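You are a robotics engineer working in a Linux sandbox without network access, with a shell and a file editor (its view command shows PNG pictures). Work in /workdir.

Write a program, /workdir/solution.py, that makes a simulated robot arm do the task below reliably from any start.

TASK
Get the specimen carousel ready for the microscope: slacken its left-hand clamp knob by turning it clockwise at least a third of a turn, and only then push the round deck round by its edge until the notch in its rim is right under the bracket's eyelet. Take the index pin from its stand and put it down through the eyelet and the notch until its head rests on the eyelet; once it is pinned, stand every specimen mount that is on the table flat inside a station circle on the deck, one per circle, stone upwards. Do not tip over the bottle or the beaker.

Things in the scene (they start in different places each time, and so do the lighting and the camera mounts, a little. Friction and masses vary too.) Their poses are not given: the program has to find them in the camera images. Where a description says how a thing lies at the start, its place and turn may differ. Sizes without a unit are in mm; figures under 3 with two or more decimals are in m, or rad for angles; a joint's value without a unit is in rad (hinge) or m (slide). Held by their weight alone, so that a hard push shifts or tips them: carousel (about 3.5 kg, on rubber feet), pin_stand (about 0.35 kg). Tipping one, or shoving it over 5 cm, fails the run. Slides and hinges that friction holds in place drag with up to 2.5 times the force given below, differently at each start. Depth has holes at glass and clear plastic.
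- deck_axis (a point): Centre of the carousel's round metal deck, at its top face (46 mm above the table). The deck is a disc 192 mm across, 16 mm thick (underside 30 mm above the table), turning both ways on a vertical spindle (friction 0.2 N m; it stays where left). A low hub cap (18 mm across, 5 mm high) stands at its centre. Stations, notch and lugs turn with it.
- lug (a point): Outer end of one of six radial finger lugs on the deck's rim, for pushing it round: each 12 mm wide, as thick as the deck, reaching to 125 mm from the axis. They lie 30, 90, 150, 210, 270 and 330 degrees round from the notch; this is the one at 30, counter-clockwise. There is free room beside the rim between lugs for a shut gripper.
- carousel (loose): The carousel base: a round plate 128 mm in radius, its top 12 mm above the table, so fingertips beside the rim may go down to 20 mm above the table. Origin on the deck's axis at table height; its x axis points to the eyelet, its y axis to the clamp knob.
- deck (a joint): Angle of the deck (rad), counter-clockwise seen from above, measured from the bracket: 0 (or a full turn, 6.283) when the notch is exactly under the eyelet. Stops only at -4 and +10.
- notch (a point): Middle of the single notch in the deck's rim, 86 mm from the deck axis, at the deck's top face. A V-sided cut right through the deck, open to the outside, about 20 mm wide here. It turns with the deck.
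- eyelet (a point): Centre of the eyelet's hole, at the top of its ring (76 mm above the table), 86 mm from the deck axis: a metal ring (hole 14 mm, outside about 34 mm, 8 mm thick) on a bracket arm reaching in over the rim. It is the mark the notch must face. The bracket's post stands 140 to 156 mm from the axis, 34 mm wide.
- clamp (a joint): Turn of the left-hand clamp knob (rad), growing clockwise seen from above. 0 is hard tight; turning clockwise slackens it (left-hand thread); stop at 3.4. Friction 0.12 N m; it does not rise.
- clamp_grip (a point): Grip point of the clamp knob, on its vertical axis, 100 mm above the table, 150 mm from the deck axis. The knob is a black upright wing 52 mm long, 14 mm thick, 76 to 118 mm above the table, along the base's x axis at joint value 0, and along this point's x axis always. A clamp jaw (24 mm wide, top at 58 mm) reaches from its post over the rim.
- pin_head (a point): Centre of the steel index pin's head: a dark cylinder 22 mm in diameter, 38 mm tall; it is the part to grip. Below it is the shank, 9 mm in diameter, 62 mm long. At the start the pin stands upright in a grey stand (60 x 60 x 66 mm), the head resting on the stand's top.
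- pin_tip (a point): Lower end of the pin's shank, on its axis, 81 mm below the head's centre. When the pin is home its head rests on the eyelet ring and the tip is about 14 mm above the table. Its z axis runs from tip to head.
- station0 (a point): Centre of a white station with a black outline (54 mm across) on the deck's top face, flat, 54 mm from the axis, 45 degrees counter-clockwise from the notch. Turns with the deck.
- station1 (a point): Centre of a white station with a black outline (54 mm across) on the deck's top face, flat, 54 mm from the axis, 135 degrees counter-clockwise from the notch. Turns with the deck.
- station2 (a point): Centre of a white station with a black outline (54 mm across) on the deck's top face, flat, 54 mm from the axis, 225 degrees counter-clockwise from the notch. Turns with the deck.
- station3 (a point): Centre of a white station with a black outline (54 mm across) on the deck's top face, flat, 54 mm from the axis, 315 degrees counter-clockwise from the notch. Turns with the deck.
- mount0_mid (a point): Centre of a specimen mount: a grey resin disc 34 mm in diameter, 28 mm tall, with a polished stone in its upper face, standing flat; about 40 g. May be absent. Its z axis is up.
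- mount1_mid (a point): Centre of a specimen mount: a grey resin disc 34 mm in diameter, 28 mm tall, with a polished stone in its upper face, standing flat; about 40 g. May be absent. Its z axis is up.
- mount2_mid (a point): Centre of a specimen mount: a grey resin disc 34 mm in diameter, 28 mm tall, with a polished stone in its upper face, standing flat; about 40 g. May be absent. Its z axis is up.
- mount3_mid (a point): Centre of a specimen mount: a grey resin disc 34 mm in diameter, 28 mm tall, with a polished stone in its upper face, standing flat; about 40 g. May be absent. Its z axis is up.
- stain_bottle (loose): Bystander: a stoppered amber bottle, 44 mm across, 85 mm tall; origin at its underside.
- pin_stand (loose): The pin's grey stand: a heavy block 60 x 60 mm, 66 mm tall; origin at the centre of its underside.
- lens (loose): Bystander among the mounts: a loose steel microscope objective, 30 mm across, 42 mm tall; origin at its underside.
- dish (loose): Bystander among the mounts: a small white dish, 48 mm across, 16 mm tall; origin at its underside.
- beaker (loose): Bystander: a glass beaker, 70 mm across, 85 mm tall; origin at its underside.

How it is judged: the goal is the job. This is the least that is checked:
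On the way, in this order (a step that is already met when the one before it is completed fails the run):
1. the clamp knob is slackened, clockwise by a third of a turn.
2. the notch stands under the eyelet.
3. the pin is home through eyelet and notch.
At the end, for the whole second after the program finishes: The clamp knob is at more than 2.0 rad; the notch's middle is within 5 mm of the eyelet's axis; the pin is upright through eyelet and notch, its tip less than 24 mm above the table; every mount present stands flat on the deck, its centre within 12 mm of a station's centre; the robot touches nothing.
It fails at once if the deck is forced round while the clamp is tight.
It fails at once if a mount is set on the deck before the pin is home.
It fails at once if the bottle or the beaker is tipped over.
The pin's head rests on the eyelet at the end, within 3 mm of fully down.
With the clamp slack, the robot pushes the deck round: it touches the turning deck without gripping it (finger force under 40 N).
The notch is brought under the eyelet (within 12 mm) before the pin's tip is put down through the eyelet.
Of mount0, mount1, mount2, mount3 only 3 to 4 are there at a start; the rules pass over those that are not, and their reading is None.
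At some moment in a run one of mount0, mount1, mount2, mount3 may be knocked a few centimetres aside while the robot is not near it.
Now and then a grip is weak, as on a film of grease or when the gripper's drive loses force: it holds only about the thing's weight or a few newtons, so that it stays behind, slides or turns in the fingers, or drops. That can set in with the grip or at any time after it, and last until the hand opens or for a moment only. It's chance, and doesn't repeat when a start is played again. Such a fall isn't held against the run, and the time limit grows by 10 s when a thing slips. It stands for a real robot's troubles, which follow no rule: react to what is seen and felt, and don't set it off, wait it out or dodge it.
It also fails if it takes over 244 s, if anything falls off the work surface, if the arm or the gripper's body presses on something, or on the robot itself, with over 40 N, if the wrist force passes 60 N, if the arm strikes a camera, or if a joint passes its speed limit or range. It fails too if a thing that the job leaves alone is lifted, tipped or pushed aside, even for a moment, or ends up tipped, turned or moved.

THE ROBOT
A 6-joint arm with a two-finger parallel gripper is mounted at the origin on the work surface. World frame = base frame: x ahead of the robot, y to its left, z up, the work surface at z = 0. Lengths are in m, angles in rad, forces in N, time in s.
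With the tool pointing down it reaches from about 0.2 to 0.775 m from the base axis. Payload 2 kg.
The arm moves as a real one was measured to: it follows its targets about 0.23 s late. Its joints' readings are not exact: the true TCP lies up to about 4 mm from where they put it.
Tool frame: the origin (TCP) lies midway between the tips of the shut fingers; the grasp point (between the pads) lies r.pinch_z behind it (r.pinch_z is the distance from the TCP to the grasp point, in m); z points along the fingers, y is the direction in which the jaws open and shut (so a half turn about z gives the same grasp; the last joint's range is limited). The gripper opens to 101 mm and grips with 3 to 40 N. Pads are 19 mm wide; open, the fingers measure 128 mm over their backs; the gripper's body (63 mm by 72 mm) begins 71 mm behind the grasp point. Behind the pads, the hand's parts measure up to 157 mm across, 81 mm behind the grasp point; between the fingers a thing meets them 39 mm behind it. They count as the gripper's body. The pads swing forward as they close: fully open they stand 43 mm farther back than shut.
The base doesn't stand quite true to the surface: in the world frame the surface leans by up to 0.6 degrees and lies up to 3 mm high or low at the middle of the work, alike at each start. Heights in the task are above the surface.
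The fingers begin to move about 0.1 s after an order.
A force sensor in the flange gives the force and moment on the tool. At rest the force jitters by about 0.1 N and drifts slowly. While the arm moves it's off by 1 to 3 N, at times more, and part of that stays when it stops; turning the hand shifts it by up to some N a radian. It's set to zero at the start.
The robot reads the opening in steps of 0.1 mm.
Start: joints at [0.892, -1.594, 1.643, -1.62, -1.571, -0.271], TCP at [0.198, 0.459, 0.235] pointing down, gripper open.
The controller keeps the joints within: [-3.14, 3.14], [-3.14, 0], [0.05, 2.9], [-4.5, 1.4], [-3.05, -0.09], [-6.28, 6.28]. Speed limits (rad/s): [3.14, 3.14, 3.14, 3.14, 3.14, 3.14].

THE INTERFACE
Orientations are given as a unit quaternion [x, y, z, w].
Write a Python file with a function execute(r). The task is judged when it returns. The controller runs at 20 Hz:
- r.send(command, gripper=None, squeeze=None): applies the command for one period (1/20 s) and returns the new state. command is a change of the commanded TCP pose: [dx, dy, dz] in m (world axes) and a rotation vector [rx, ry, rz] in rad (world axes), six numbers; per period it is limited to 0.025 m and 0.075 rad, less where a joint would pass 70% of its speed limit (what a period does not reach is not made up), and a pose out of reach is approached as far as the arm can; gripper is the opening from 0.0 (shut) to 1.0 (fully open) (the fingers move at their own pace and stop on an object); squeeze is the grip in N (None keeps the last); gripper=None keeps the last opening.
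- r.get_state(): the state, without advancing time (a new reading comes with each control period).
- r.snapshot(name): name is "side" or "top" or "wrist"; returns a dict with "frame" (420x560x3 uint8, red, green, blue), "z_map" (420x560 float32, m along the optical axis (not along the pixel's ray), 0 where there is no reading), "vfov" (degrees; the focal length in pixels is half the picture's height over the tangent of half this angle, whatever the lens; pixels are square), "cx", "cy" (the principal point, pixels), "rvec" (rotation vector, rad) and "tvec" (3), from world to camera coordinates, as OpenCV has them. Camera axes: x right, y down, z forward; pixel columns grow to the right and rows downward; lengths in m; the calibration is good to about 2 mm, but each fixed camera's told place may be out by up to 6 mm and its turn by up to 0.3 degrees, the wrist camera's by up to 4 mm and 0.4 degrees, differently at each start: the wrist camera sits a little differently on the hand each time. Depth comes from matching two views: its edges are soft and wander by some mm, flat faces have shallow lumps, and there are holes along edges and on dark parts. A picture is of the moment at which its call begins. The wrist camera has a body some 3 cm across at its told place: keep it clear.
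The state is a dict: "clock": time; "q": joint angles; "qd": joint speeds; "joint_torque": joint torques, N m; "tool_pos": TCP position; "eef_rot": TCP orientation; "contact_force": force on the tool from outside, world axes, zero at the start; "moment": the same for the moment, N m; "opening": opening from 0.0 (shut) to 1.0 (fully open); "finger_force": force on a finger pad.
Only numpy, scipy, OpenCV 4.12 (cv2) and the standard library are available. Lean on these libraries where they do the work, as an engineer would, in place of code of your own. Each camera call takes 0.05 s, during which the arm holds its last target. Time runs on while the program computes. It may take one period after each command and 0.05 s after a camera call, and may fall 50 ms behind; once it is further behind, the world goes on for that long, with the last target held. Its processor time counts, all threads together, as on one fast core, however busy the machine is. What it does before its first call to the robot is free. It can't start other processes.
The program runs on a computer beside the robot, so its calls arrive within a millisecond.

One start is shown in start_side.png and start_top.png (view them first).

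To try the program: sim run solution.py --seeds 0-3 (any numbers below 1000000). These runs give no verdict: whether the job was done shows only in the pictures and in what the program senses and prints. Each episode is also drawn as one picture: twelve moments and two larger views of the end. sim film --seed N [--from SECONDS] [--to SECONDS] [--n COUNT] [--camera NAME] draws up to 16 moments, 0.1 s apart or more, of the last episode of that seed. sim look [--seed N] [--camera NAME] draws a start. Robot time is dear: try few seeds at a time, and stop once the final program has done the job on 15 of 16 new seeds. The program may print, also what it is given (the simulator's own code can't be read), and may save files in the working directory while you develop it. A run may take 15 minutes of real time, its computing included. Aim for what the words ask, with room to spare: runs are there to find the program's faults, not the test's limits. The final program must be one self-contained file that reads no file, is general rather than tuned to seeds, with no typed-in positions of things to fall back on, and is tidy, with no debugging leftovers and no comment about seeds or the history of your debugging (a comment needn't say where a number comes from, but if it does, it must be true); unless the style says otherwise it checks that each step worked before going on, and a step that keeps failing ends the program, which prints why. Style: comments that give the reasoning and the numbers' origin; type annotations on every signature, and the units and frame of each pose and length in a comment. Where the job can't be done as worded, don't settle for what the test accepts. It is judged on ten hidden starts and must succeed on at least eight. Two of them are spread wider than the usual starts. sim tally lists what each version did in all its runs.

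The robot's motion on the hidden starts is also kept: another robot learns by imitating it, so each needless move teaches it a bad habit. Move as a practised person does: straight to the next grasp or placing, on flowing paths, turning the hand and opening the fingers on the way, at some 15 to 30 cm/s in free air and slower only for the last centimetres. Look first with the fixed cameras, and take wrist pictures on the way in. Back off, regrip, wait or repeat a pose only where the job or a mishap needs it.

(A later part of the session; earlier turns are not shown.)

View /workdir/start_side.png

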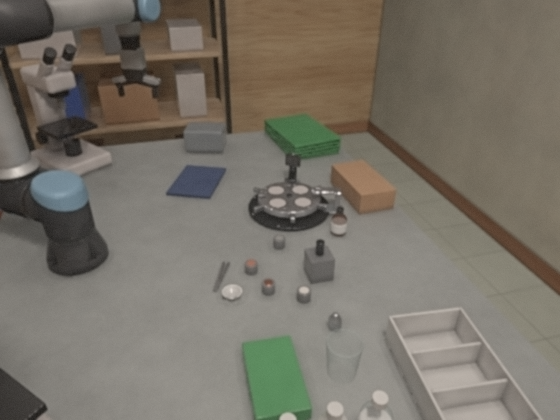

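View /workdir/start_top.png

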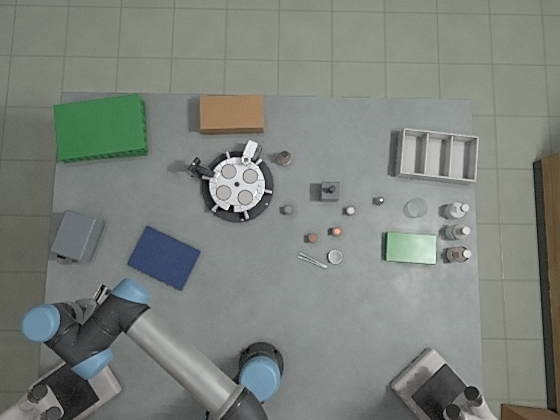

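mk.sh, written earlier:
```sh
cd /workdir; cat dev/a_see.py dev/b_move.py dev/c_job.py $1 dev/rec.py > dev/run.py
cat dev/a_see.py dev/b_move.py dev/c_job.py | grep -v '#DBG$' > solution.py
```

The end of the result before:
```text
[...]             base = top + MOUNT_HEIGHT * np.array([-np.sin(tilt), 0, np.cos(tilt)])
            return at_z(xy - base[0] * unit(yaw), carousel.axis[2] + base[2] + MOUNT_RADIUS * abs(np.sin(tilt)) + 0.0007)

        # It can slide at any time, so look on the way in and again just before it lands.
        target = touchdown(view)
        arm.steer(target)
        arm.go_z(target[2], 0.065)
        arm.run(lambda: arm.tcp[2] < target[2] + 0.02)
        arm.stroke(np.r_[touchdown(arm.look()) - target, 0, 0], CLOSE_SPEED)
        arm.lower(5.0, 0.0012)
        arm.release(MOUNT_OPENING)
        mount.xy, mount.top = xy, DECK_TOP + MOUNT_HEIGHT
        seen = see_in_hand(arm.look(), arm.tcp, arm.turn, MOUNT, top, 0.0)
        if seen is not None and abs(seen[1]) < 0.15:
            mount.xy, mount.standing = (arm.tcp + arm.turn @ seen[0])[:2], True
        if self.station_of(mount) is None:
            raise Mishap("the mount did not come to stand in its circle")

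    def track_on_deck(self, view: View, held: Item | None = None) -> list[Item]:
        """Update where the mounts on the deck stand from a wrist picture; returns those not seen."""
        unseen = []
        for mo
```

```bash
cd /workdir && sh dev/mk.sh && wc -l dev/a_see.py dev/b_move.py dev/c_job.py && cat -n dev/a_see.py
```

```bash
cd /workdir && cat -n dev/b_move.py
```

```bash
cd /workdir && sed -n 1,430p dev/c_job.py | cat -n
```

```bash
cd /workdir && cat -n dev/c_job.py | sed -n '431,$p'; cat dev/ed.py; cat dev/mk.sh
```

```text
  515 dev/a_see.py
  356 dev/b_move.py
  733 dev/c_job.py
 1604 total
     1	"""Prepare the specimen carousel: slacken the clamp, push the deck round, pin it, load the mounts.
     2	
     3	The top camera gives the layout to about 1 cm; the wrist camera refines each target on the
     4	way in. Motion is a sum of overlapping smooth strokes, so corrections blend in without a stop.
     5	
     6	Units are m, rad, N and s. Points are in the world (base) frame unless a comment says otherwise.
     7	A "height" is measured from the table, a "z" in the world frame. An "angle" or "yaw" is
     8	counter-clockwise from world x, seen from above.
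     9	"""
    10	from __future__ import annotations
    11	
    12	from collections import deque
    13	from dataclasses import dataclass
    14	from functools import lru_cache
    15	from typing import Any, Callable, Sequence
    16	
    17	import cv2
    18	import numpy as np
    19	from scipy import ndimage, optimize
    20	from scipy.spatial.transform import Rotation
    21	
    22	Array = np.ndarray
    23	cv2.setNumThreads(1)  # Processor time of all threads is charged, so extra ones gain nothing.
    24	
    25	# Sizes (m) from the task description. *_TOP are heights; *_ORBIT are distances from the deck axis.
    26	PLATE_RADIUS, PLATE_TOP = 0.128, 0.012
    27	DECK_RADIUS, DECK_TOP = 0.096, 0.046
    28	LUG_HALF_WIDTH = 0.006
    29	LUG_ANGLES = np.radians([30, 90, 150, 210, 270, 330])  # rad from the notch
    30	STATION_ANGLES = np.radians([45, 135, 225, 315])  # rad from the notch
    31	STATION_ORBIT = 0.054
    32	EYELET_ORBIT, EYELET_TOP, EYELET_HOLE, EYELET_RADIUS = 0.086, 0.076, 0.007, 0.017
    33	KNOB_ORBIT, KNOB_TOP, KNOB_LENGTH, KNOB_WIDTH = 0.150, 0.118, 0.052, 0.014
    34	HEAD_RADIUS, HEAD_LENGTH, SHANK_RADIUS, PIN_LENGTH = 0.011, 0.038, 0.0045, 0.100
    35	STAND_TOP = 0.066
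    36	MOUNT_RADIUS, MOUNT_HEIGHT = 0.017, 0.028
    37	GLASS_TOP = 0.085  # bottle and beaker alike
    38	ARM_LEVEL = 0.135  # nothing the job deals with is this tall, so what is higher is the robot
    39	FULL_OPENING = 0.101
    40	
    41	
    42	class Failure(Exception):
    43	    """The job cannot be completed; the message says why."""
    44	
    45	
    46	class Mishap(Exception):
    47	    """One try at a step went wrong; another may succeed."""
    48	
    49	
    50	class Slip(Mishap):
    51	    """The load has left the fingers."""
    52	
    53	
    54	def unit(angle: float | Array) -> Array:
    55	    """Horizontal unit vector(s) at the given angle(s)."""
    56	    return np.stack([np.cos(angle), np.sin(angle)], axis=-1)
    57	
    58	
    59	def wrap(angle: float | Array, period: float = 2 * np.pi) -> float | Array:
    60	    """The equivalent angle nearest to zero."""
    61	    return (angle + period / 2) % period - period / 2
    62	
    63	
    64	def bearing(vector: Array) -> float:
    65	    """Angle of a vector's horizontal part."""
    66	    return float(np.arctan2(vector[1], vector[0]))
    67	
    68	
    69	def span(a: Array, b: Array) -> Array:
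    70	    """Horizontal distance (m) between points."""
    71	    return np.hypot(a[..., 0] - b[..., 0], a[..., 1] - b[..., 1])
    72	
    73	
    74	def at_z(xy: Array, z: float) -> Array:
    75	    """Horizontal positions lifted to the level z."""
    76	    return np.concatenate([xy[..., :2], np.full(xy.shape[:-1] + (1,), z)], axis=-1)
    77	
    78	
    79	# ------------------------------------------------------------------------------------ pictures
    80	
    81	@lru_cache(maxsize=None)
    82	def pixel_rays(rows: int, cols: int, focal: float, cx: float, cy: float) -> Array:
    83	    """Each pixel's ray in the camera frame, scaled to a depth of 1."""
    84	    v, u = np.mgrid[:rows, :cols]
    85	    return np.dstack([(u - cx) / focal, (v - cy) / focal, np.ones(u.shape)]).astype(np.float32)
    86	
    87	
    88	class View:
    89	    """One snapshot with its point cloud; `shift` (m, world) corrects the camera's told place."""
    90	
    91	    def __init__(self, shot: dict[str, Any], shift: Array) -> None:
    92	        self.frame = shot["frame"]
    93	        raw = np.asarray(shot["z_map"], np.float32)
    94	        # Single missing pixels take their neighbours' median; larger holes stay holes.
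    95	        self.depth = np.where(raw > 0, raw, cv2.medianBlur(raw, 3))
    96	        self.valid = self.depth > 0
    97	        self.focal = raw.shape[0] / 2 / np.tan(np.radians(shot["vfov"]) / 2)  # pixels
    98	        self.centre = np.array([shot["cx"], shot["cy"]])  # pixels
    99	        self.turn = Rotation.from_rotvec(shot["rvec"]).as_matrix()  # world to camera
   100	        self.eye = shift - self.turn.T @ np.asarray(shot["tvec"])
   101	        rays = pixel_rays(*raw.shape, self.focal, *self.centre)
   102	        self.points = cv2.transform(rays * self.depth[..., None], np.c_[self.turn.T, self.eye])
   103	        self.table = self._fit_table()  # z = table @ (x, y, 1)
   104	        self.height = cv2.transform(self.points, np.r_[-self.table[:2], 1, -self.table[2]][None])
   105	
   106	    def _fit_table(self) -> Array:
   107	        """Plane through the points near z = 0. The first band allows for the table's lean and
   108	        the camera's error; the later ones shed the carousel's plate and other flat things."""
   109	        cloud = self.points[::5, ::5][self.valid[::5, ::5]].astype(float)
   110	        design = at_z(cloud, 1.0)
   111	        near = np.abs(cloud[:, 2]) < 0.016
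   112	        if near.sum() < 300:
   113	            return np.zeros(3)
   114	        plane = np.array([0.0, 0.0, np.percentile(cloud[near, 2], 35)])
   115	        for band in (0.006, 0.005, 0.004):
   116	            near = np.abs(cloud[:, 2] - design @ plane) < band
   117	            plane = np.linalg.lstsq(design[near], cloud[near, 2], rcond=None)[0]
   118	        return plane
   119	
   120	    def z_of(self, xy: Array, height: float) -> float:
   121	        """World z of the level that is `height` above the table at xy."""
   122	        return float(self.table @ (xy[0], xy[1], 1.0) + height)
   123	
   124	    def project(self, points: Array) -> Array:
   125	        """Pixel (column, row) of world points."""
   126	        local = (points - self.eye) @ self.turn.T
   127	        return local[..., :2] / local[..., 2:] * self.focal + self.centre
   128	
   129	    def on_level(self, pixels: Array, z: float) -> Array:
   130	        """World xy where the rays of pixels (column, row) meet the level z."""
   131	        rays = at_z((pixels - self.centre) / self.focal, 1.0) @ self.turn
   132	        return self.eye[:2] + rays[..., :2] * (z - self.eye[2]) / rays[..., 2:]
   133	
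   134	    def heights_at(self, xy: Array, height: float) -> Array:
   135	        """Height seen on the sight lines to points at `height`; NaN where nothing is seen."""
   136	        u, v = self.project(at_z(xy, self.z_of(xy.reshape(-1, 2)[0], height))).T
   137	        seen = np.where(self.valid, self.height, np.nan)
   138	        return ndimage.map_coordinates(seen, [v, u], order=0, cval=np.nan).T
   139	
   140	    def plan(self, image: Array, centre: Array, z: float, half: int) -> Array:
   141	        """`image` redrawn on the level z at 1 mm a cell, `half` cells each way from `centre`.
   142	        Columns run along world x, rows along world y; cells outside the picture are 0."""
   143	        corners = np.array([[0, 0], [1, 0], [1, 1], [0, 1]], np.float32) * 2 * half
   144	        pixels = self.project(at_z(centre[:2] + (corners - half) / 1000, z)).astype(np.float32)
   145	        warp = cv2.getPerspectiveTransform(pixels, corners)
   146	        return cv2.warpPerspective(image.astype(np.float32), warp, (2 * half + 1, 2 * half + 1))
   147	
   148	    def clear_of(self, height: float) -> Array:
   149	        """Pixels with a depth that lie outside the blurred fringe of all things above `height`."""
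   150	        tall = (self.valid & (self.height > height)).astype(np.uint8)
   151	        return self.valid & (cv2.dilate(tall, np.ones((11, 11), np.uint8)) == 0)
   152	
   153	    def smooth_height(self, sigma: float) -> Array:
   154	        """Heights blurred over `sigma` pixels, leaving the holes out."""
   155	        weight = self.valid.astype(np.float32)
   156	        total = cv2.GaussianBlur(self.height * weight, (0, 0), sigma)
   157	        return total / (cv2.GaussianBlur(weight, (0, 0), sigma) + 1e-6)
   158	
   159	
   160	def fingertip_centroid(view: View, tcp: Array, turn: Array) -> Array:
   161	    """Mean (m, tool frame) of the last 40 pixel rows of both fully open fingers, as seen by the
   162	    wrist camera; `turn` is the tool-to-world rotation. Only the hand is within 0.19 m of it."""
   163	    holes = cv2.morphologyEx(view.depth, cv2.MORPH_CLOSE, np.ones((9, 9), np.uint8))
   164	    depth = np.where(view.valid, view.depth, holes)
   165	    hand = (depth > 0) & (depth < 0.19)
   166	    rays = pixel_rays(*depth.shape, view.focal, *view.centre)
   167	    rows, cols = np.indices(depth.shape)
   168	    means = []
   169	    for side in (cols < view.centre[0], cols >= view.centre[0]):
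   170	        first = np.argmax((hand & side).sum(axis=1) >= 15)  # half a fingertip's width in pixels
   171	        tip = hand & side & (rows < first + 40)
   172	        means.append((rays[tip] * depth[tip, None]).mean(axis=0))
   173	    return (np.mean(means, axis=0) @ view.turn + view.eye - tcp) @ turn
   174	
   175	
   176	# ------------------------------------------------------------------- the layout from the top camera
   177	
   178	@dataclass
   179	class Carousel:
   180	    """Pose of the carousel and its deck."""
   181	
   182	    axis: Array  # world xyz of the centre of the deck's top face
   183	    yaw: float  # world angle from the axis to the eyelet
   184	    notch: float  # world angle from the axis to the notch
   185	
   186	    def point(self, orbit: float, angle: float | Array) -> Array:
   187	        """World xy at `orbit` from the axis, `angle` round from the eyelet."""
   188	        return self.axis[:2] + orbit * unit(self.yaw + angle)
   189	
   190	    def stations(self) -> Array:
   191	        """World xy of the four stations."""
   192	        return self.axis[:2] + STATION_ORBIT * unit(self.notch + STATION_ANGLES)
   193	
   194	    def z_of(self, height: float) -> float:
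   195	        """World z of the level that is `height` above the table here."""
   196	        return float(self.axis[2] - DECK_TOP + height)
   197	
   198	
   199	def in_reach(points: Array) -> Array:
   200	    """Which world points the arm reaches tool down (0.2 to 0.775 m), with 3 cm to spare."""
   201	    return np.abs(span(points, np.zeros(2)) - 0.4875) < 0.3175
   202	
   203	
   204	def best_patch(view: View, inner: Array, radius: float, outer: Array, outer_radius: float) -> Array:
   205	    """World point round which a disc is fullest of `inner` pixels and the ring about it, out to
   206	    `outer_radius`, is emptiest of `outer` pixels."""
   207	    def total(mask: Array, size: float) -> tuple[Array, float]:
   208	        width = 2 * round(size * view.focal / view.eye[2]) + 1
   209	        disc = cv2.getStructuringElement(cv2.MORPH_ELLIPSE, (width, width)).astype(np.float32)
   210	        return cv2.filter2D((mask & view.valid).astype(np.float32), -1, disc), float(disc.sum())
   211	
   212	    filled, area = total(inner, radius)
   213	    (near, _), (far, far_area) = total(outer, radius), total(outer, outer_radius)
   214	    score = filled / area - (far - near) / (far_area - area)
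   215	    score[~(view.valid & in_reach(view.points))] = -1
   216	    return view.points[np.unravel_index(score.argmax(), score.shape)].astype(float)
   217	
   218	
   219	def fit_stations(view: View, axis: Array, angles: Array, search: int) -> tuple[Array, float] | None:
   220	    """Deck axis (world xyz) and notch angle from the stations' black outlines, which repeat every
   221	    quarter turn. `angles` are the notch angles to try, up to `search` mm round `axis`."""
   222	    half = 95 + search
   223	    z = view.z_of(axis, DECK_TOP)
   224	    flat = view.plan(view.valid & (np.abs(view.height - DECK_TOP) < 0.009), axis, z, half) > 0.99
   225	    if flat.sum() < 5000:  # mm2, about two stations
   226	        return None
   227	    z = float(np.median(view.plan(view.points[..., 2], axis, z, half)[flat]))
   228	    grey = view.plan(cv2.cvtColor(view.frame, cv2.COLOR_RGB2GRAY), axis, z, half)
   229	    lines = cv2.morphologyEx(np.log(grey + 10), cv2.MORPH_BLACKHAT, np.ones((9, 9), np.uint8))
   230	    # The middle of the outline was measured 26 mm from the station's centre.
   231	    ring = np.exp(-0.5 * (np.hypot(*np.mgrid[-30:31, -30:31]) - 26) ** 2).astype(np.float32)
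   232	    response = cv2.filter2D(lines * flat, -1, ring / ring.sum(), borderType=cv2.BORDER_CONSTANT)
   233	
   234	    def strengths(x: Array, y: Array, angle: Array) -> Array:
   235	        turned = np.asarray(angle)[..., None] + STATION_ANGLES
   236	        cols = half + np.asarray(x)[..., None] + 1000 * STATION_ORBIT * np.cos(turned)
   237	        rows = half + np.asarray(y)[..., None] + 1000 * STATION_ORBIT * np.sin(turned)
   238	        return ndimage.map_coordinates(response, [rows, cols], order=1)
   239	
   240	    best = np.zeros(3)
   241	    fine = np.linspace(-1, 1, 9)
   242	    coarse = np.arange(-search, search + 1, 1.5)
   243	    for shifts, turns in ((coarse, angles), (fine, 0.02 * fine)):
   244	        grid = np.meshgrid(best[0] + shifts, best[1] + shifts, best[2] + turns)
   245	        index = strengths(*grid).sum(axis=-1).argmax()
   246	        best = np.array([values.flat[index] for values in grid])
   247	    # An angle needs two outlines; chance lines give under a third of this response.
   248	    if np.sort(strengths(*best))[-2] < 0.06:
   249	        return None
   250	    return np.r_[axis[:2] + best[:2] / 1000, z], float(best[2])
   251	
   252	
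   253	def notch_evidence(view: View, axis: Array, notch: float) -> float:
   254	    """How well the heights bear out a notch, and so the lugs, at the world angle `notch`.
   255	    Spots hidden by the bracket or the clamp count for nothing either way."""
   256	    def excess(angles: Array, orbits: Array) -> Array:
   257	        spots = axis[:2] + orbits[:, None, None] * unit(angles)
   258	        seen = view.heights_at(spots, DECK_TOP)
   259	        return seen[seen < DECK_TOP + 0.006]
   260	
   261	    lugs = excess(notch + LUG_ANGLES, np.linspace(0.106, 0.118, 4))
   262	    cut = excess(notch + np.linspace(-0.04, 0.04, 3), np.linspace(0.083, 0.092, 4))
   263	    # Each threshold lies between the blurred heights seen with and without the feature.
   264	    return float((lugs - 0.025).sum() + (DECK_TOP - 0.008 - cut).sum())
   265	
   266	
   267	def find_carousel(top: View) -> Carousel:
   268	    """The carousel in a top picture: a disc at the deck's height with lower things all round."""
< truncated lines 273-284 >
...core = (np.abs(arm - EYELET_TOP) < 0.012).mean(axis=0) + 0.5 * (knob > KNOB_TOP - 0.03)
   281	    score = ndimage.gaussian_filter1d(score, 5, mode="wrap")
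   282	    if score.max() < 0.6:
   283	        raise Failure("the carousel's bracket is not visible to the top camera")
   284	    return Carousel(axis, float(wrap(yaws[score.argmax()])), float(notch))
   285	
   286	
   287	def find_stand(top: View, carousel: Carousel) -> Array:
   288	    """World xy of the pin's head in a top picture: the peak on a lone 60 mm block."""
   289	    block = (top.height > STAND_TOP - 0.012) & (top.height < STAND_TOP + HEAD_LENGTH + 0.01)
   290	    block &= span(top.points, carousel.axis) > KNOB_ORBIT
   291	    centre = best_patch(top, block, 0.033, top.height > 0.045, 0.06)
   292	    head = top.valid & (span(top.points, centre) < 0.03) & (top.height > STAND_TOP + 0.022)
   293	    if head.sum() < 8:
   294	        raise Failure("no pin is visible in a stand")
   295	    return top.points[head][:, :2].mean(axis=0).astype(float)
   296	
   297	
   298	def find_small_things(top: View, carousel: Carousel) -> list[tuple[Array, float]]:
   299	    """Lone mount-sized things on the table in a top picture: (world xy, pointedness in m).
   300	    Pointedness is the fall from the middle to 13 mm out."""
   301	    height = top.smooth_height(1.2)
   302	    peaks = (height == cv2.dilate(height, np.ones((9, 9), np.uint8))) & top.valid
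   303	    peaks &= (height > 0.019) & (height < 0.048) & in_reach(top.points)
   304	    peaks &= span(top.points, carousel.axis) > PLATE_RADIUS + 0.005
   305	    reach = 9  # pixels: 31 mm at the top camera's 3.4 mm a pixel
   306	    peaks[:reach] = peaks[-reach:] = peaks[:, :reach] = peaks[:, -reach:] = False
   307	    rows, cols = np.mgrid[-reach:reach + 1, -reach:reach + 1]
   308	    found = []
   309	    for v, u in np.argwhere(peaks):
   310	        window = np.s_[v - reach:v + reach + 1, u - reach:u + reach + 1]
   311	        patch, radius = height[window], np.hypot(rows, cols)
   312	        # Mostly bare table round it; a neighbour may fill part of the ring.
   313	        if np.percentile(patch[(radius > 7) & (radius < 9.5)], 60) > 0.008 or not top.valid[window].mean() > 0.85:
   314	            continue
   315	        weight = np.clip(patch - 0.014, 0, 0.008) * (radius < 6.5)
   316	        dv, du = np.average(rows, weights=weight), np.average(cols, weights=weight)
   317	        radius = np.hypot(rows - dv, cols - du)
   318	        raw, seen = top.height[window], top.valid[window]
   319	        fall = raw[seen & (radius < 2)].mean() - raw[seen & (np.abs(radius - 3.9) < 0.6)].mean()
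   320	        xy = top.on_level(np.array([u + du, v + dv]), top.z_of(top.points[v, u], 0.022))
   321	        if (weight > 0).sum() > 30 and all(span(xy, other) > 0.025 for other, _ in found):
   322	            found.append((xy, float(fall)))
   323	    return found
   324	
   325	
   326	# ---------------------------------------------------------------- close looks with the wrist camera
   327	
   328	@dataclass
   329	class Face:
   330	    """A level top face seen by the wrist camera."""
   331	
   332	    outline: Array  # world xy of its edge, where nothing hides it
   333	    middle: Array  # world xyz of the mean of its visible part
   334	    area: float  # m2 visible
   335	
   336	
   337	def level_faces(view: View, near: Array, height: float, reach: float) -> list[Face]:
   338	    """The faces at `height` (give or take 4 mm) within `reach` of `near`, nearest first."""
   339	    z = view.z_of(near, height)
   340	    box = view.project(at_z(near[:2] + 1.5 * reach * unit(np.arange(8) * np.pi / 4), z))
   341	    limits = np.array(view.depth.shape[::-1])
   342	    (u0, v0), (u1, v1) = (np.clip(edge, 0, limits).astype(int) for edge in (box.min(0), box.max(0)))
   343	    if min(u1 - u0, v1 - v0) < 10:
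   344	        return []
   345	    points, valid, seen = (image[v0:v1, u0:u1] for image in (view.points, view.valid, view.height))
   346	    band = valid & (np.abs(seen - height) < 0.004)
   347	    # An edge is a true one unless something higher, or the picture's border, cuts the face off.
   348	    cover = np.pad(valid & (seen > height + 0.008), 1, constant_values=True).astype(np.uint8)
   349	    cover = cv2.dilate(cover, np.ones((9, 9), np.uint8))[1:-1, 1:-1] > 0
   350	
   351	    def patched(mask: Array) -> Array:
   352	        """The mask with the depth holes of dark faces filled in."""
   353	        closed = cv2.morphologyEx(mask.astype(np.uint8), cv2.MORPH_CLOSE, np.ones((11, 11), np.uint8))
   354	        return np.where(valid, mask, closed).astype(np.uint8)
   355	
   356	    _, labels, stats, _ = cv2.connectedComponentsWithStats(
   357	        cv2.morphologyEx(patched(band), cv2.MORPH_OPEN, np.ones((5, 5), np.uint8)))
   358	    faces = []
   359	    for label in 1 + np.flatnonzero(stats[1:, cv2.CC_STAT_AREA] > 150):
   360	        blob = (labels == label) & valid
   361	        top = float(np.percentile(points[blob][:, 2], 60))
   362	        # 2.5 mm down is clear of the depth's lumps and takes in little of the side walls.
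   363	        mask = cv2.morphologyEx(patched(blob & (points[..., 2] > top - 0.0025)), cv2.MORPH_CLOSE,
   364	                                np.ones((3, 3), np.uint8))
   365	        edge = (mask > cv2.erode(mask, np.ones((3, 3), np.uint8))) & ~cover
   366	        outline = points[edge & valid][:, :2].astype(float)
   367	        middle = at_z(points[blob].mean(axis=0), top)
   368	        cell = ((middle - view.eye) @ view.turn[2]) ** 3 / (view.eye[2] - top) / view.focal ** 2  # m2 a pixel
   369	        if len(outline) > 30 and span(middle, near) < reach:
   370	            faces.append(Face(outline, middle, float(mask.sum() * cell)))
   371	    return sorted(faces, key=lambda face: span(face.middle, near))
   372	
   373	
   374	def fit_outline(gaps: Callable[[Array], Array], start: Array) -> tuple[Array, float]:
   375	    """Parameters that minimise an outline's `gaps` (m) to a shape, and the median gap left."""
   376	    fit = optimize.least_squares(gaps, start, loss="cauchy", f_scale=0.0007, x_scale=0.001, max_nfev=25)
   377	    return fit.x, float(np.median(np.abs(fit.fun)))
   378	
   379	
   380	def see_disc(view: View, near: Array, height: float, radius: float, reach: float,
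   381	             others: Sequence[Array] = ()) -> Array | None:
   382	    """World xyz of the centre of the nearest level round face of the given radius, passing over
   383	    those at the world xy of `others`."""
   384	    for face in level_faces(view, near, height, reach):
   385	        (x, y, size), gap = fit_outline(lambda p: span(face.outline, p) - p[2], np.r_[face.middle[:2], radius])
   386	        centre = np.array([x, y, face.middle[2]])
   387	        if any(span(centre, other) < min(radius, span(centre, near)) for other in others):
   388	            continue
   389	        # Soft depth edges shrink a face by 1 to 2 mm all round.
   390	        if -0.0035 < size - radius < 0.002 and gap < 0.001 and face.area > 0.55 * np.pi * size ** 2:
   391	            return centre
   392	    return None
   393	
   394	
   395	def see_knob(view: View, near: Array) -> tuple[Array, float] | None:
   396	    """World xyz of the centre of the knob's top, and the angle of its wing (modulo a half turn)."""
   397	    for face in level_faces(view, near, KNOB_TOP, 0.04):
   398	        centre, size, degrees = cv2.minAreaRect((face.outline * 1000).astype(np.float32))
   399	        if abs(max(size) / 1000 - KNOB_LENGTH) > 0.008 or abs(min(size) / 1000 - KNOB_WIDTH) > 0.006:
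   400	            continue
   401	
   402	        def gaps(p: Array) -> Array:
   403	            along, across = np.abs((face.outline - p[:2]) @ unit(p[2] / 0.02 + np.array([0, np.pi / 2])).T).T
   404	            return np.maximum(along - KNOB_LENGTH / 2, across - KNOB_WIDTH / 2) + p[3]
   405	
   406	        # The angle is fitted as an arc at 20 mm, to have the same scale as the lengths.
   407	        angle = np.radians(degrees) + (size[0] < size[1]) * np.pi / 2
   408	        fit, _ = fit_outline(gaps, np.r_[np.array(centre) / 1000, 0.02 * angle, 0.0])
   409	        # The bright 10 mm cap on the knob's axis is sharper than any depth edge.
   410	        grey = view.plan(cv2.cvtColor(view.frame, cv2.COLOR_RGB2GRAY), fit, face.middle[2], 12)
   411	        radius = np.hypot(*np.mgrid[-8:9, -8:9])
   412	        cap, surround = np.exp(-0.5 * (radius / 4) ** 4), np.exp(-0.5 * (radius / 5.6) ** 4)
   413	        match = cv2.filter2D(grey, -1, cap / cap.sum() - surround / surround.sum())
   414	        offsets = np.mgrid[-30:31, -30:31].reshape(2, -1) / 10  # mm
   415	        dy, dx = offsets[:, ndimage.map_coordinates(match, offsets + 12).argmax()]
   416	        return at_z(fit[:2] + (dx / 1000, dy / 1000), face.middle[2]), float(fit[2] / 0.02)
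   417	    return None
   418	
   419	
   420	@dataclass(frozen=True)
   421	class Shape:
   422	    """A mount or the pin, as cylinders on one axis: rows of (radius, start, end), the last two
   423	    measured down from its upper face (the stone's, or the top of the pin's head)."""
   424	
   425	    name: str
   426	    parts: tuple[tuple[float, float, float], ...]
   427	
   428	    def gaps(self, points: Array, top: Array, axis: Array) -> Array:
   429	        """Distances of points from the surface. `top` is the centre of the upper face and `axis`
   430	        the unit vector out of it. Blur was seen to take 1 mm off the radius of a round wall."""
   431	        down = (top - points) @ axis
   432	        out = np.linalg.norm(points - top + down[:, None] * axis, axis=1)
   433	        gaps = []
   434	        for radius, start, end in self.parts:
   435	            side, ends = out - (radius - 0.001), np.maximum(start - down, down - end)
   436	            gaps.append(np.hypot(np.maximum(side, 0), np.maximum(ends, 0)) + np.minimum(np.maximum(side, ends), 0))
   437	        return np.min(gaps, axis=0)
   438	
   439	
   440	MOUNT = Shape("mount", ((MOUNT_RADIUS, 0.0, MOUNT_HEIGHT),))
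   441	PIN = Shape("pin", ((HEAD_RADIUS, 0.0, HEAD_LENGTH), (SHANK_RADIUS, HEAD_LENGTH, PIN_LENGTH)))
   442	
   443	
   444	def see_in_hand(view: View, tcp: Array, turn: Array, shape: Shape, top: Array, tilt: float) -> tuple[Array, float] | None:
   445	    """Pose in the tool frame of the thing between the fingers, given roughly: the centre of its
   446	    upper face, and its tilt, which is the hand's pitch that would bring it upright. The pads keep
   447	    it in their mid plane, so the profile that the camera sees in that plane is enough."""
   448	    def axis_at(angle: float) -> Array:
   449	        return np.array([np.sin(angle), 0, -np.cos(angle)])
   450	
   451	    middle = np.s_[:, int(view.centre[0]) - 25:int(view.centre[0]) + 25]
   452	    points = (view.points[middle][view.valid[middle]] - tcp) @ turn
   453	    points = points[np.abs(points[:, 1]) < 0.002]
   454	    points = points[shape.gaps(points, top, axis_at(tilt)) < 0.022]
   455	    if len(points) < 150:
   456	        return None
   457	
   458	    def gaps(p: Array) -> Array:
   459	        return shape.gaps(points, np.array([p[0], 0, p[1]]), axis_at(p[2] / 0.03))
   460	
   461	    # A weak grip lets it slide along its axis or swing; the tilt is fitted as an arc at 30 mm.
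   462	    starts = [np.r_[(top - slide * axis_at(tilt))[::2], 0.03 * (tilt + swing)]
   463	              for slide in np.arange(-0.008, 0.021, 0.004) for swing in np.arange(-0.6, 0.61, 0.15)]
   464	    fit, _ = fit_outline(gaps, min(starts, key=lambda p: np.minimum(np.abs(gaps(p)), 0.004).sum()))
   465	    # What it stands on adds points too, so go by how many fit: its upper face alone gives 300.
   466	    if (np.abs(gaps(fit)) < 0.001).sum() < 350:
   467	        return None
   468	    return np.array([fit[0], 0, fit[1]]), float(fit[2] / 0.03)
   469	
   470	
   471	def fit_fallen(view: View, points: Array, shape: Shape) -> tuple[Array, Array] | None:
   472	    """World pose (centre of the upper face, axis) of a thing lying anyhow, from those points of a
   473	    wrist picture that surely belong to it. For a mount the two ends are not told apart."""
   474	    points = points[::len(points) // 400 + 1].astype(float)
   475	    radius, _, length = shape.parts[0]
   476	    summit = np.percentile(points[:, 2], 95)
   477	    over = points[points[:, 2] > summit - 0.6 * radius].mean(axis=0)
   478	    starts = [(at_z(over, summit - length / 2), np.array([0.0, 0.0, 1.0]))]
   479	    starts += [(at_z(over, summit - radius), at_z(way, 0.0)) for way in unit(np.arange(12) * np.pi / 6)]
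   480	    fits = []
   481	    for centre, first in starts:
   482	        sideways = np.linalg.svd(first[None])[2][1:]
   483	
   484	        def pose(p: Array) -> tuple[Array, Array]:
   485	            axis = first + p[3:] @ sideways / 0.03
   486	            axis /= np.linalg.norm(axis)
   487	            return p[:3] + axis * length / 2, axis
   488	
   489	        fit, gap = fit_outline(lambda p: shape.gaps(points, *pose(p)), np.r_[centre, 0, 0])
   490	        fits.append((np.minimum(np.abs(shape.gaps(points, *pose(fit))), 0.003).mean(), gap, pose(fit)))
   491	    _, gap, (top, axis) = min(fits, key=lambda fit: fit[0])
   492	    if gap > 0.001:
   493	        return None
   494	    if abs(axis[2]) > 0.85:
   495	        return (top, axis) if axis[2] > 0 else (top - length * axis, -axis)
   496	    # The points may be of the pin's head alone, so let the whole picture say where the shank is.
   497	    around = view.points[view.valid & (span(view.points, top) < PIN_LENGTH)]
   498	    return max((top, axis), (top - length * axis, -axis), key=lambda pose: (np.abs(shape.gaps(around, *pose)) < 0.001).sum())
   499	
   500	
   501	def stone_contrast(view: View, centre: Array, axis: Array) -> float:
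   502	    """How much the middle of a mount's end face differs in colour from its rim, as a share of
   503	    the brightness. The stone is about 24 mm across. Samples lie near the diameter that is not
   504	    foreshortened, and both its ends must agree, which a shadow or a glint does not."""
   505	    across = np.cross(axis, view.eye - centre)
   506	    across /= np.linalg.norm(across)
   507	    fan = unit(np.linspace(-0.4, 0.4, 11)) @ np.array([across, np.cross(axis, across)])
   508	
   509	    def colour(radius: float) -> Array:
   510	        pixels = view.project(centre + radius * fan)[None].astype(np.float32)
   511	        return np.median(cv2.remap(view.frame, pixels, None, cv2.INTER_LINEAR)[0], axis=0)
   512	
   513	    left, right = colour(0.008) - colour(0.0143), colour(-0.008) - colour(-0.0143)
   514	    agreed = np.minimum(np.abs(left), np.abs(right)) * (left * right > 0)
   515	    return float(agreed.max() / (colour(0.0143).mean() + 10))
```

```text
     1	
     2	
     3	# -------------------------------------------------------------------------------------- motion
     4	
     5	PERIOD = 0.05  # s
     6	TRAVEL_SPEED = 0.28  # m/s in free air
     7	LIFT_SPEED = 0.22  # m/s up and down in free air
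     8	CLOSE_SPEED = 0.08  # m/s over the last centimetres
     9	TURN_SPEED = 1.3  # rad/s; the controller cuts a command above 1.5
    10	YAW_LIMIT = 4.9  # rad; the last joint is at base angle - yaw, and must stay within 6.28
    11	BUMP_FORCE = 30.0  # N; half of what the wrist may bear
    12	
    13	# Mean of the fingertips' pixels (m, tool frame) for a wrist camera that sits where it is told:
    14	# the average over many starts, confirmed by viewing the deck from opposite sides.
    15	FINGERTIP_CENTROID = np.array([0.0069, -0.0004, -0.0528])
    16	
    17	
    18	def profile(time: float, ramp: float = 0.35) -> Array:
    19	    """Progress from 0 to 1, a sample per period, of a move that would take `time` at top speed.
    20	    It speeds up and slows down along half cosines; a short move never reaches top speed."""
    21	    ramp = min(ramp, max(np.sqrt(time * ramp), 0.1))
    22	    total = max(time, ramp) + ramp
    23	    t = (np.arange(np.ceil(total / PERIOD)) + 0.5) / np.ceil(total / PERIOD) * total
    24	    speed = 1 - np.cos(np.pi * np.minimum(np.minimum(t, total - t) / ramp, 1))
    25	    return np.r_[0, np.cumsum(speed)] / speed.sum()
    26	
    27	
    28	def turning_time(change: Array) -> float:
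    29	    """Time (s) at top speed for the turn in a change of pose. Leaning swings the wrist round the
    30	    TCP and moves all the joints, so it goes at half speed."""
    31	    return float(abs(change[3]) + 2 * abs(change[4])) / TURN_SPEED
    32	
    33	
    34	def hand_turn(yaw: float, pitch: float) -> Rotation:
    35	    """Tool-to-world rotation. At pitch 0 the tool points down with its x axis, the camera's
    36	    side, along `yaw`; a positive pitch swings the fingertips towards that side."""
    37	    return Rotation.from_euler("ZXY", [yaw, np.pi, pitch])
    38	
    39	
    40	def setback(width: float) -> float:
    41	    """How far (m) the fingertips stand behind the TCP at an opening (m). They swing on 55 mm
    42	    links 3.3 degrees off the tool axis, which gives the stated 43 mm at full opening."""
    43	    link, rest = 0.055, np.radians(3.3)
    44	    return float(link * (np.cos(rest) - np.sqrt(1 - (np.sin(rest) + width / 2 / link) ** 2)))
    45	
    46	
    47	class Arm:
    48	    """Streams queued strokes to the robot. A pose is (x, y, z, yaw, pitch) of the TCP."""
    49	
    50	    def __init__(self, robot: Any) -> None:
    51	        self.robot = robot
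    52	        self.state = robot.get_state()
    53	        self.pose = np.r_[self.tcp, bearing(self.turn[:, 0]), 0.0]  # as last commanded
    54	        self.queue = np.zeros((0, 5))  # change of pose in each coming period
    55	        self.idle = 0  # periods since the queue ran out
    56	        self.width_order, self.squeeze = FULL_OPENING, 10.0  # m, N
    57	        self.held_width = 0.0  # m; the fingers closing further than this means the load is gone
    58	        self.forces = deque([self.force], maxlen=7)  # the latest readings, as a baseline for touch
    59	        self.camera_shift = np.zeros(3)  # m, tool frame
    60	        self.camera_shift = FINGERTIP_CENTROID - fingertip_centroid(self.look(), self.tcp, self.turn)
    61	
    62	    @property
    63	    def tcp(self) -> Array:
    64	        """World xyz of the TCP as the joints read."""
    65	        return np.asarray(self.state["tool_pos"])
    66	
    67	    @property
    68	    def turn(self) -> Array:
    69	        """Tool-to-world rotation matrix as the joints read."""
    70	        return Rotation.from_quat(self.state["eef_rot"]).as_matrix()
    71	
    72	    @property
    73	    def force(self) -> Array:
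    74	        """Force on the tool (N, world axes)."""
    75	        return np.asarray(self.state["contact_force"])
    76	
    77	    @property
    78	    def width(self) -> float:
    79	        """Opening of the fingers (m)."""
    80	        return float(self.state["opening"]) * FULL_OPENING
    81	
    82	    @property
    83	    def goal(self) -> Array:
    84	        """The pose at the end of the queue."""
    85	        return self.pose + self.queue.sum(axis=0)
    86	
    87	    def look(self) -> View:
    88	        """A wrist picture, corrected for how the camera sits on the hand."""
    89	        self.state = self.robot.get_state()
    90	        return View(self.robot.snapshot("wrist"), self.turn @ self.camera_shift)
    91	
    92	    def add(self, path: Array, start: int) -> None:
    93	        """Lay a path of poses over the queue, beginning `start` periods from now."""
    94	        steps, start = np.diff(path, axis=0), max(start, 0)
    95	        missing = max(start + len(steps) - len(self.queue), 0)
    96	        self.queue = np.vstack([self.queue, np.zeros((missing, 5))])
    97	        self.queue[start:start + len(steps)] += steps
    98	
    99	    def stroke(self, change: Array, speed: float, start: int = 0) -> int:
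   100	        """Queue a straight change of pose; returns the period in which it ends."""
   101	        time = max(np.linalg.norm(change[:3]) / speed, turning_time(change))
   102	        progress = profile(time)
   103	        self.add(np.outer(progress, change), start)
   104	        return max(start, 0) + len(progress) - 1
   105	
   106	    def go_z(self, z: float, speed: float, not_before: int = 0) -> None:
   107	        """Queue a vertical move to z that takes over as the queued moves fade out."""
   108	        self.stroke(np.array([0, 0, z - self.goal[2], 0, 0]), speed, max(len(self.queue) - 6, not_before))
   109	
   110	    def steer(self, xy: Array, yaw: float | None = None, pitch: float | None = None) -> int:
   111	        """Blend a sideways correction into the moves under way; returns the period from which
   112	        less than 2 mm of it is left, counting the fingers' swing about the TCP."""
   113	        goal = self.goal
   114	        change = np.r_[xy[:2], goal[2], goal[3] if yaw is None else yaw, goal[4] if pitch is None else pitch] - goal
   115	        end = self.stroke(change, LIFT_SPEED)
   116	        return end - 2 if np.linalg.norm(change[:2]) + 0.04 * np.abs(change[3:]).sum() > 0.004 else 0
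   117	
   118	    def hop(self, goal: Array, travel_z: float) -> None:
   119	        """Queue up, across at `travel_z` and down to the pose `goal` as one rounded move. All but
   120	        4 mm at each end of the crossing is made less than 18 mm below `travel_z`."""
   121	        here, start = self.goal, max(len(self.queue) - 3, 0)
   122	        travel_z = max(travel_z, goal[2])
   123	        rise, fall = max(travel_z - here[2], 0.0), travel_z - goal[2]
   124	        across = goal - here
   125	        across[2] = min(travel_z - here[2], 0.0)
   126	        up, down = profile(rise / LIFT_SPEED) * rise, profile(fall / LIFT_SPEED) * fall
   127	        # The last joint also undoes the base's swing; the controller would cut it at 2.2 rad/s.
   128	        last_joint = abs(across[3] - wrap(bearing(goal) - bearing(here)))
   129	        over = profile(max(np.linalg.norm(across[:3]) / TRAVEL_SPEED, turning_time(across), last_joint / 1.6))
   130	        moved = over * (np.linalg.norm(across[:2]) + 0.04 * np.linalg.norm(across[3:]))
   131	        over_start = max(np.searchsorted(up, rise - 0.018) - np.searchsorted(moved, 0.004), 0)
   132	        down_start = over_start + np.searchsorted(moved, moved[-1] - 0.004) - np.searchsorted(down, 0.018)
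   133	        vertical = np.array([0, 0, 1, 0, 0])
   134	        self.add(np.outer(up, vertical), start)
   135	        self.add(np.outer(over, across), start + over_start)
   136	        self.add(np.outer(-down, vertical), start + max(down_start, len(up) - 4))
   137	
   138	    def brake(self) -> None:
   139	        """Replace the queue by a stop within a quarter of a second."""
   140	        self.queue = self.queue[:5] * np.linspace(0.85, 0.15, 5)[:len(self.queue), None]
   141	
   142	    def recoil(self) -> None:
   143	        """After a contact, take the command straight back to where the lagging arm is, and 1 mm
   144	        on with the force. The arm was measured to push 20 N for each mm that it is held off."""
   145	        back = np.r_[self.tcp - self.pose[:3] + 0.001 * self.force / (np.linalg.norm(self.force) + 1e-9), 0, 0]
   146	        count = int(np.linalg.norm(back) / 0.02) + 1  # the controller takes 25 mm a period
   147	        self.queue = np.tile(back / count, (count, 1))
   148	        for _ in range(count + 10):
   149	            self._send()
   150	            if not len(self.queue) and np.linalg.norm(self.force) < BUMP_FORCE / 2:
   151	                break
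   152	
   153	    def _send(self) -> None:
   154	        """Send the next step of the queue, or hold still if there is none."""
   155	        self.idle = 0 if len(self.queue) else self.idle + 1
   156	        step, self.queue = self.queue[:1].sum(axis=0), self.queue[1:]
   157	        spin = (hand_turn(*(self.pose + step)[3:]) * hand_turn(*self.pose[3:]).inv()).as_rotvec()
   158	        self.pose = self.pose + step
   159	        self.state = self.robot.send(np.r_[step[:3], spin], self.width_order / FULL_OPENING, self.squeeze)
   160	        self.forces.append(self.force)
   161	
   162	    def tick(self) -> None:
   163	        """One control period, watching for a collision and for the loss of what is held."""
   164	        self._send()
   165	        if np.linalg.norm(self.force) > BUMP_FORCE:
   166	            self.recoil()
   167	            raise Mishap("the hand bumped into something")
   168	        if self.width < self.held_width:
   169	            self.held_width = 0.0
   170	            self.brake()
   171	            raise Slip("the load slipped out of the fingers")
   172	
   173	    def run(self, until: Callable[[], bool]) -> None:
   174	        """Play the queue until a condition holds, which it must 1.5 s after the queue's end."""
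   175	        self.idle = 0
   176	        while not until():
   177	            if self.idle * PERIOD > 1.5:
   178	                # The controller has cut a command short, so count on from where the arm is.
   179	                yaw = self.pose[3] + wrap(bearing(self.turn[:, 0]) - self.pose[3])
   180	                self.pose = np.r_[self.tcp, yaw, np.arcsin(self.turn[2, 0])]
   181	                raise Mishap("the arm did not get where it was sent")
   182	            self.tick()
   183	
   184	    def swing_left(self) -> float:
   185	        """Angle (rad) between the hand's present orientation and the goal's."""
   186	        return float((hand_turn(*self.goal[3:]).inv() * Rotation.from_quat(self.state["eef_rot"])).magnitude())
   187	
   188	    def arrived(self, within: float) -> bool:
   189	        """Whether the queue is spent and the fingers are within a distance (m) of their goal.
   190	        A light load holds the arm off a little, so after 0.45 s, twice its lag, 4 mm will do."""
   191	        left = np.linalg.norm(self.tcp - self.pose[:3]) + 0.03 * self.swing_left()
   192	        return not len(self.queue) and left < (max(within, 0.004) if self.idle * PERIOD >= 0.45 else within)
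   193	
   194	    def settle(self, within: float = 0.003) -> None:
   195	        """Play the queue to its end, until the fingers are within a distance (m) of their goal."""
   196	        self.run(lambda: self.arrived(within))
   197	
   198	    def come_over(self, within: float = 0.02) -> None:
   199	        """Play the queue until the hand is over its goal to within a distance (m), which puts the
   200	        goal in view. The turn still to come counts as an arc at 0.1 m."""
   201	        self.run(lambda: span(self.tcp, self.goal) < within and 0.1 * self.swing_left() < within)
   202	
   203	    def lower(self, limit: float, within: float = 0.001) -> bool:
   204	        """As `settle`, but stop at an upward force of `limit` (N); returns whether one was met."""
   205	        rest = np.median(self.forces, axis=0)[2]
   206	
   207	        def touched() -> bool:
   208	            return self.force[2] - rest > limit
   209	
   210	        self.run(lambda: touched() or self.arrived(within))
   211	        if not touched():
   212	            return False
   213	        self.recoil()
   214	        return True
   215	
   216	    def set_fingers(self, width: float, squeeze: float = 10.0) -> None:
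   217	        """Order an opening (m), to be reached while the arm moves on."""
   218	        self.width_order, self.squeeze, self.held_width = width, squeeze, 0.0
   219	
   220	    def grasp(self, width: float, squeeze: float) -> None:
   221	        """Close on a thing `width` (m) wide, and keep watch on it from then on."""
   222	        self.set_fingers(0.0, squeeze)
   223	        widths = [self.width]
   224	        # The fingers start 0.1 s late, so standing still counts only from the fifth period.
   225	        while len(widths) < 5 or (widths[-3] - widths[-1] > 0.0003 and len(widths) < 40):
   226	            self.tick()
   227	            widths.append(self.width)
   228	        if abs(self.width - width) > 0.004:
   229	            raise Mishap(f"the fingers closed to {self.width * 1000:.0f} mm, not {width * 1000:.0f} mm")
   230	        self.held_width = width - 0.006
   231	
   232	    def release(self, width: float) -> None:
   233	        """Open to `width` (m), returning as soon as the pads are clear."""
   234	        clear = min(self.width + 0.005, width - 0.001)
   235	        self.set_fingers(width, self.squeeze)
   236	        self.run(lambda: self.width > clear)
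   237	
   238	
   239	# ----------------------------------------------------------------------------------- obstacles
   240	# An obstacle is a row (x, y, height): a thin post standing on the table.
   241	
   242	def posts(xy: Array, radius: float, height: float) -> Array:
   243	    """Obstacles, at most 10 mm apart, that fill an upright cylinder at each xy."""
   244	    disc = np.vstack([r * unit(np.linspace(0, 2 * np.pi, 8 + int(r * 630), endpoint=False))
   245	                      for r in np.arange(radius, 0, -0.01)])
   246	    return at_z((np.reshape(xy, (-1, 1, 2)) + disc).reshape(-1, 2), height)
   247	
   248	
   249	def seen_obstacles(top: View) -> Array:
   250	    """Whatever the top camera shows standing on the table, the arm apart."""
   251	    height = top.smooth_height(1.0)
   252	    arm = cv2.dilate((top.valid & (top.height > ARM_LEVEL)).astype(np.uint8), np.ones((11, 11), np.uint8)) > 0
   253	    # 7 mm is just above the depth's lumps; blur takes up to 6 mm off a narrow thing's height.
   254	    solid = top.valid & ~arm & (height > 0.007)
   255	    glass = cv2.morphologyEx((~top.valid & ~arm).astype(np.uint8), cv2.MORPH_OPEN, np.ones((4, 4), np.uint8))
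   256	    return np.vstack([np.c_[top.points[solid][:, :2], height[solid] + 0.006],
   257	                      at_z(top.on_level(np.argwhere(glass)[:, ::-1], GLASS_TOP), GLASS_TOP)])
   258	
   259	
   260	def low_obstacles(view: View) -> Array:
   261	    """Low things in a wrist picture, such as the dish, which the top camera barely shows.
   262	    Pixels next to anything tall, the fingers included, have blurred depth and are left out."""
   263	    low = (view.clear_of(0.055) & (view.height > 0.006))[::4, ::4]
   264	    return np.c_[view.points[::4, ::4][low][:, :2], view.height[::4, ::4][low]]
   265	
   266	
   267	def carousel_obstacles(carousel: Carousel) -> Array:
   268	    """The carousel with its notch under the eyelet and its knob at any angle."""
   269	    def spoke(inner: float, outer: float, angle: float) -> Array:
   270	        return np.array([carousel.point(orbit, angle) for orbit in np.linspace(inner, outer, 6)])
   271	
   272	    return np.vstack([posts(carousel.axis[:2], PLATE_RADIUS, PLATE_TOP),
   273	                      posts(carousel.axis[:2], DECK_RADIUS, DECK_TOP),
   274	                      posts(carousel.axis[:2], 0.009, DECK_TOP + 0.005),
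   275	                      *(posts(spoke(0.1, 0.119, angle), LUG_HALF_WIDTH, DECK_TOP) for angle in LUG_ANGLES),
   276	                      posts(spoke(EYELET_ORBIT, 0.15, 0.0), EYELET_RADIUS, EYELET_TOP),
   277	                      posts(spoke(0.09, 0.14, np.pi / 2), 0.012, 0.058),
   278	                      posts(carousel.point(KNOB_ORBIT, np.pi / 2), KNOB_LENGTH / 2, KNOB_TOP)])
   279	
   280	
   281	def hand_room(obstacles: Array, xy: Array, height: float, width: float, yaws: Array) -> Array:
   282	    """For each yaw, the sideways gap (m, at most 0.02) between obstacles and the hand, tool down
   283	    with its TCP at xy and `height`, opened to `width` round a thing 16 mm narrower."""
   284	    back = setback(width)
   285	    # Fingers, knuckles, links and body as the wrist camera's depth shows them:
   286	    # (half size along tool x, half size along tool y, distance above the TCP).
   287	    parts = ((0.011, width / 2 + 0.014, setback(width - 0.016)), (0.011, width / 2 + 0.020, back + 0.031),
   288	             (0.013, width / 2 + 0.030, back + 0.043), (0.033, 0.037, 0.086))
   289	    near = obstacles[span(obstacles, xy) < width / 2 + 0.055]
   290	    room = np.full(len(yaws), 0.02)
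   291	    for half_x, half_y, above in parts:
   292	        offsets = near[near[:, 2] > height + above - 0.0025, :2] - xy[:2]
   293	        if len(offsets):
   294	            dx = np.abs(offsets @ unit(yaws).T) - half_x
   295	            dy = np.abs(offsets @ unit(yaws + np.pi / 2).T) - half_y
   296	            gap = np.hypot(np.maximum(dx, 0), np.maximum(dy, 0)) + np.minimum(np.maximum(dx, dy), 0)
   297	            room = np.minimum(room, gap.min(axis=0))
   298	    return room
   299	
   300	
   301	def tallest_on_way(obstacles: Array, start: Array, end: Array) -> float:
   302	    """Height that the fingertips must clear between two points: anything within their 45 mm
   303	    reach, or 30 mm less for things that only the wider, higher links come near."""
   304	    way = end[:2] - start[:2]
   305	    along = np.clip((obstacles[:, :2] - start[:2]) @ way / (way @ way + 1e-9), 0, 1)
   306	    aside = span(obstacles, start[:2] + along[:, None] * way)
   307	    return float(max(obstacles[aside < 0.05, 2].max(initial=0), obstacles[aside < 0.08, 2].max(initial=0) - 0.03))
   308	
   309	
   310	def strays(view: View, known: Array, usable: Array | bool = True) -> list[Array]:
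   311	    """World points of each thing in reach that the `known` obstacles do not account for."""
   312	    def cells(points: Array) -> tuple[Array, Array]:
   313	        return tuple(np.clip((points[:, :2] + 1) / 0.004, 0, 499).astype(int).T)  # 4 mm cells, 2 m square
   314	
   315	    floor = np.zeros((500, 500), np.float32)
   316	    np.maximum.at(floor, cells(known), known[:, 2])
   317	    floor = cv2.dilate(floor, cv2.getStructuringElement(cv2.MORPH_ELLIPSE, (5, 5)))  # for 8 mm of error
   318	    raised = view.clear_of(ARM_LEVEL) & (view.height > 0.009) & usable
   319	    points = view.points[raised]
   320	    raised[raised] = (view.height[raised] > floor[cells(points)] + 0.009) & in_reach(points)
   321	    count, labels, stats, _ = cv2.connectedComponentsWithStats(
   322	        cv2.morphologyEx(raised.astype(np.uint8), cv2.MORPH_OPEN, np.ones((3, 3), np.uint8)))
   323	    blobs = [labels == label for label in range(1, count) if stats[label, cv2.CC_STAT_AREA] >= 20]
   324	    # The smallest thing sought is the pin's head seen end on, 380 mm2; the dish is under 18 mm tall.
   325	    return [view.points[blob] for blob in blobs
   326	            if ((view.depth[blob] / view.focal) ** 2).sum() > 250e-6 and np.percentile(view.height[blob], 90) > 0.018]
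   327	
   328	
   329	def lean_yaw(xy: Array, pitch: float) -> float:
   330	    """The yaw at which the hand, pitched over xy, leans square to the plane of the arm. Only the
   331	    fifth joint bends then, and the wrist stays high. From the start pose: the wrist is 0.333 m
   332	    behind the TCP, and 0.133 m to the left of that plane."""
   333	    reach, lean = np.linalg.norm(xy[:2]), 0.333 * np.sin(pitch)
   334	    cosine = (lean + 0.133) / reach
   335	    if lean > 0:  # lean further out if the wrist would come within 0.35 m of the base axis
   336	        cosine = min(cosine, (reach ** 2 + lean ** 2 - 0.35 ** 2) / (2 * reach * lean))
   337	    return bearing(xy) + float(np.arccos(cosine))
   338	
   339	
   340	def free_spot(obstacles: Array, top: View, near: Array, radius: float, pitch: float) -> Array:
   341	    """World xy of a patch of bare table of a given radius where the hand can lean by `pitch`."""
   342	    grey = cv2.cvtColor(top.frame, cv2.COLOR_RGB2GRAY)
   343	    obstacles = obstacles[obstacles[:, 2] > 0.015]  # lower ones may be lumps in the depth
   344	    spots = (np.arange(0.3, 0.64, 0.03)[:, None, None] * unit(np.arange(-1.2, 1.21, 0.08))).reshape(-1, 2)
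   345	    for spot in sorted(spots, key=lambda spot: span(spot, near)):
   346	        if span(obstacles, spot).min() < radius:
   347	            continue
   348	        back = -np.sign(pitch) * unit(lean_yaw(spot, pitch))
   349	        along, aside = ((obstacles[:, :2] - spot) @ np.array([back, (-back[1], back[0])]).T).T
   350	        # The underside of the hand, camera and wrist stays above this slope at either lean.
   351	        under = (along > 0) & (along < 0.4) & (np.abs(aside) < np.where(along < 0.25, 0.08, 0.18))
   352	        # Flat things such as tweezers show only as contrast.
   353	        patch = top.plan(grey, spot, top.z_of(spot, 0.0), 45)
   354	        if not (under & (obstacles[:, 2] > 0.4 * along - 0.04)).any() and np.ptp(patch) < 0.35 * np.median(patch):
   355	            return spot
   356	    raise Failure("there is no free patch of table on which to turn a fallen thing")
```

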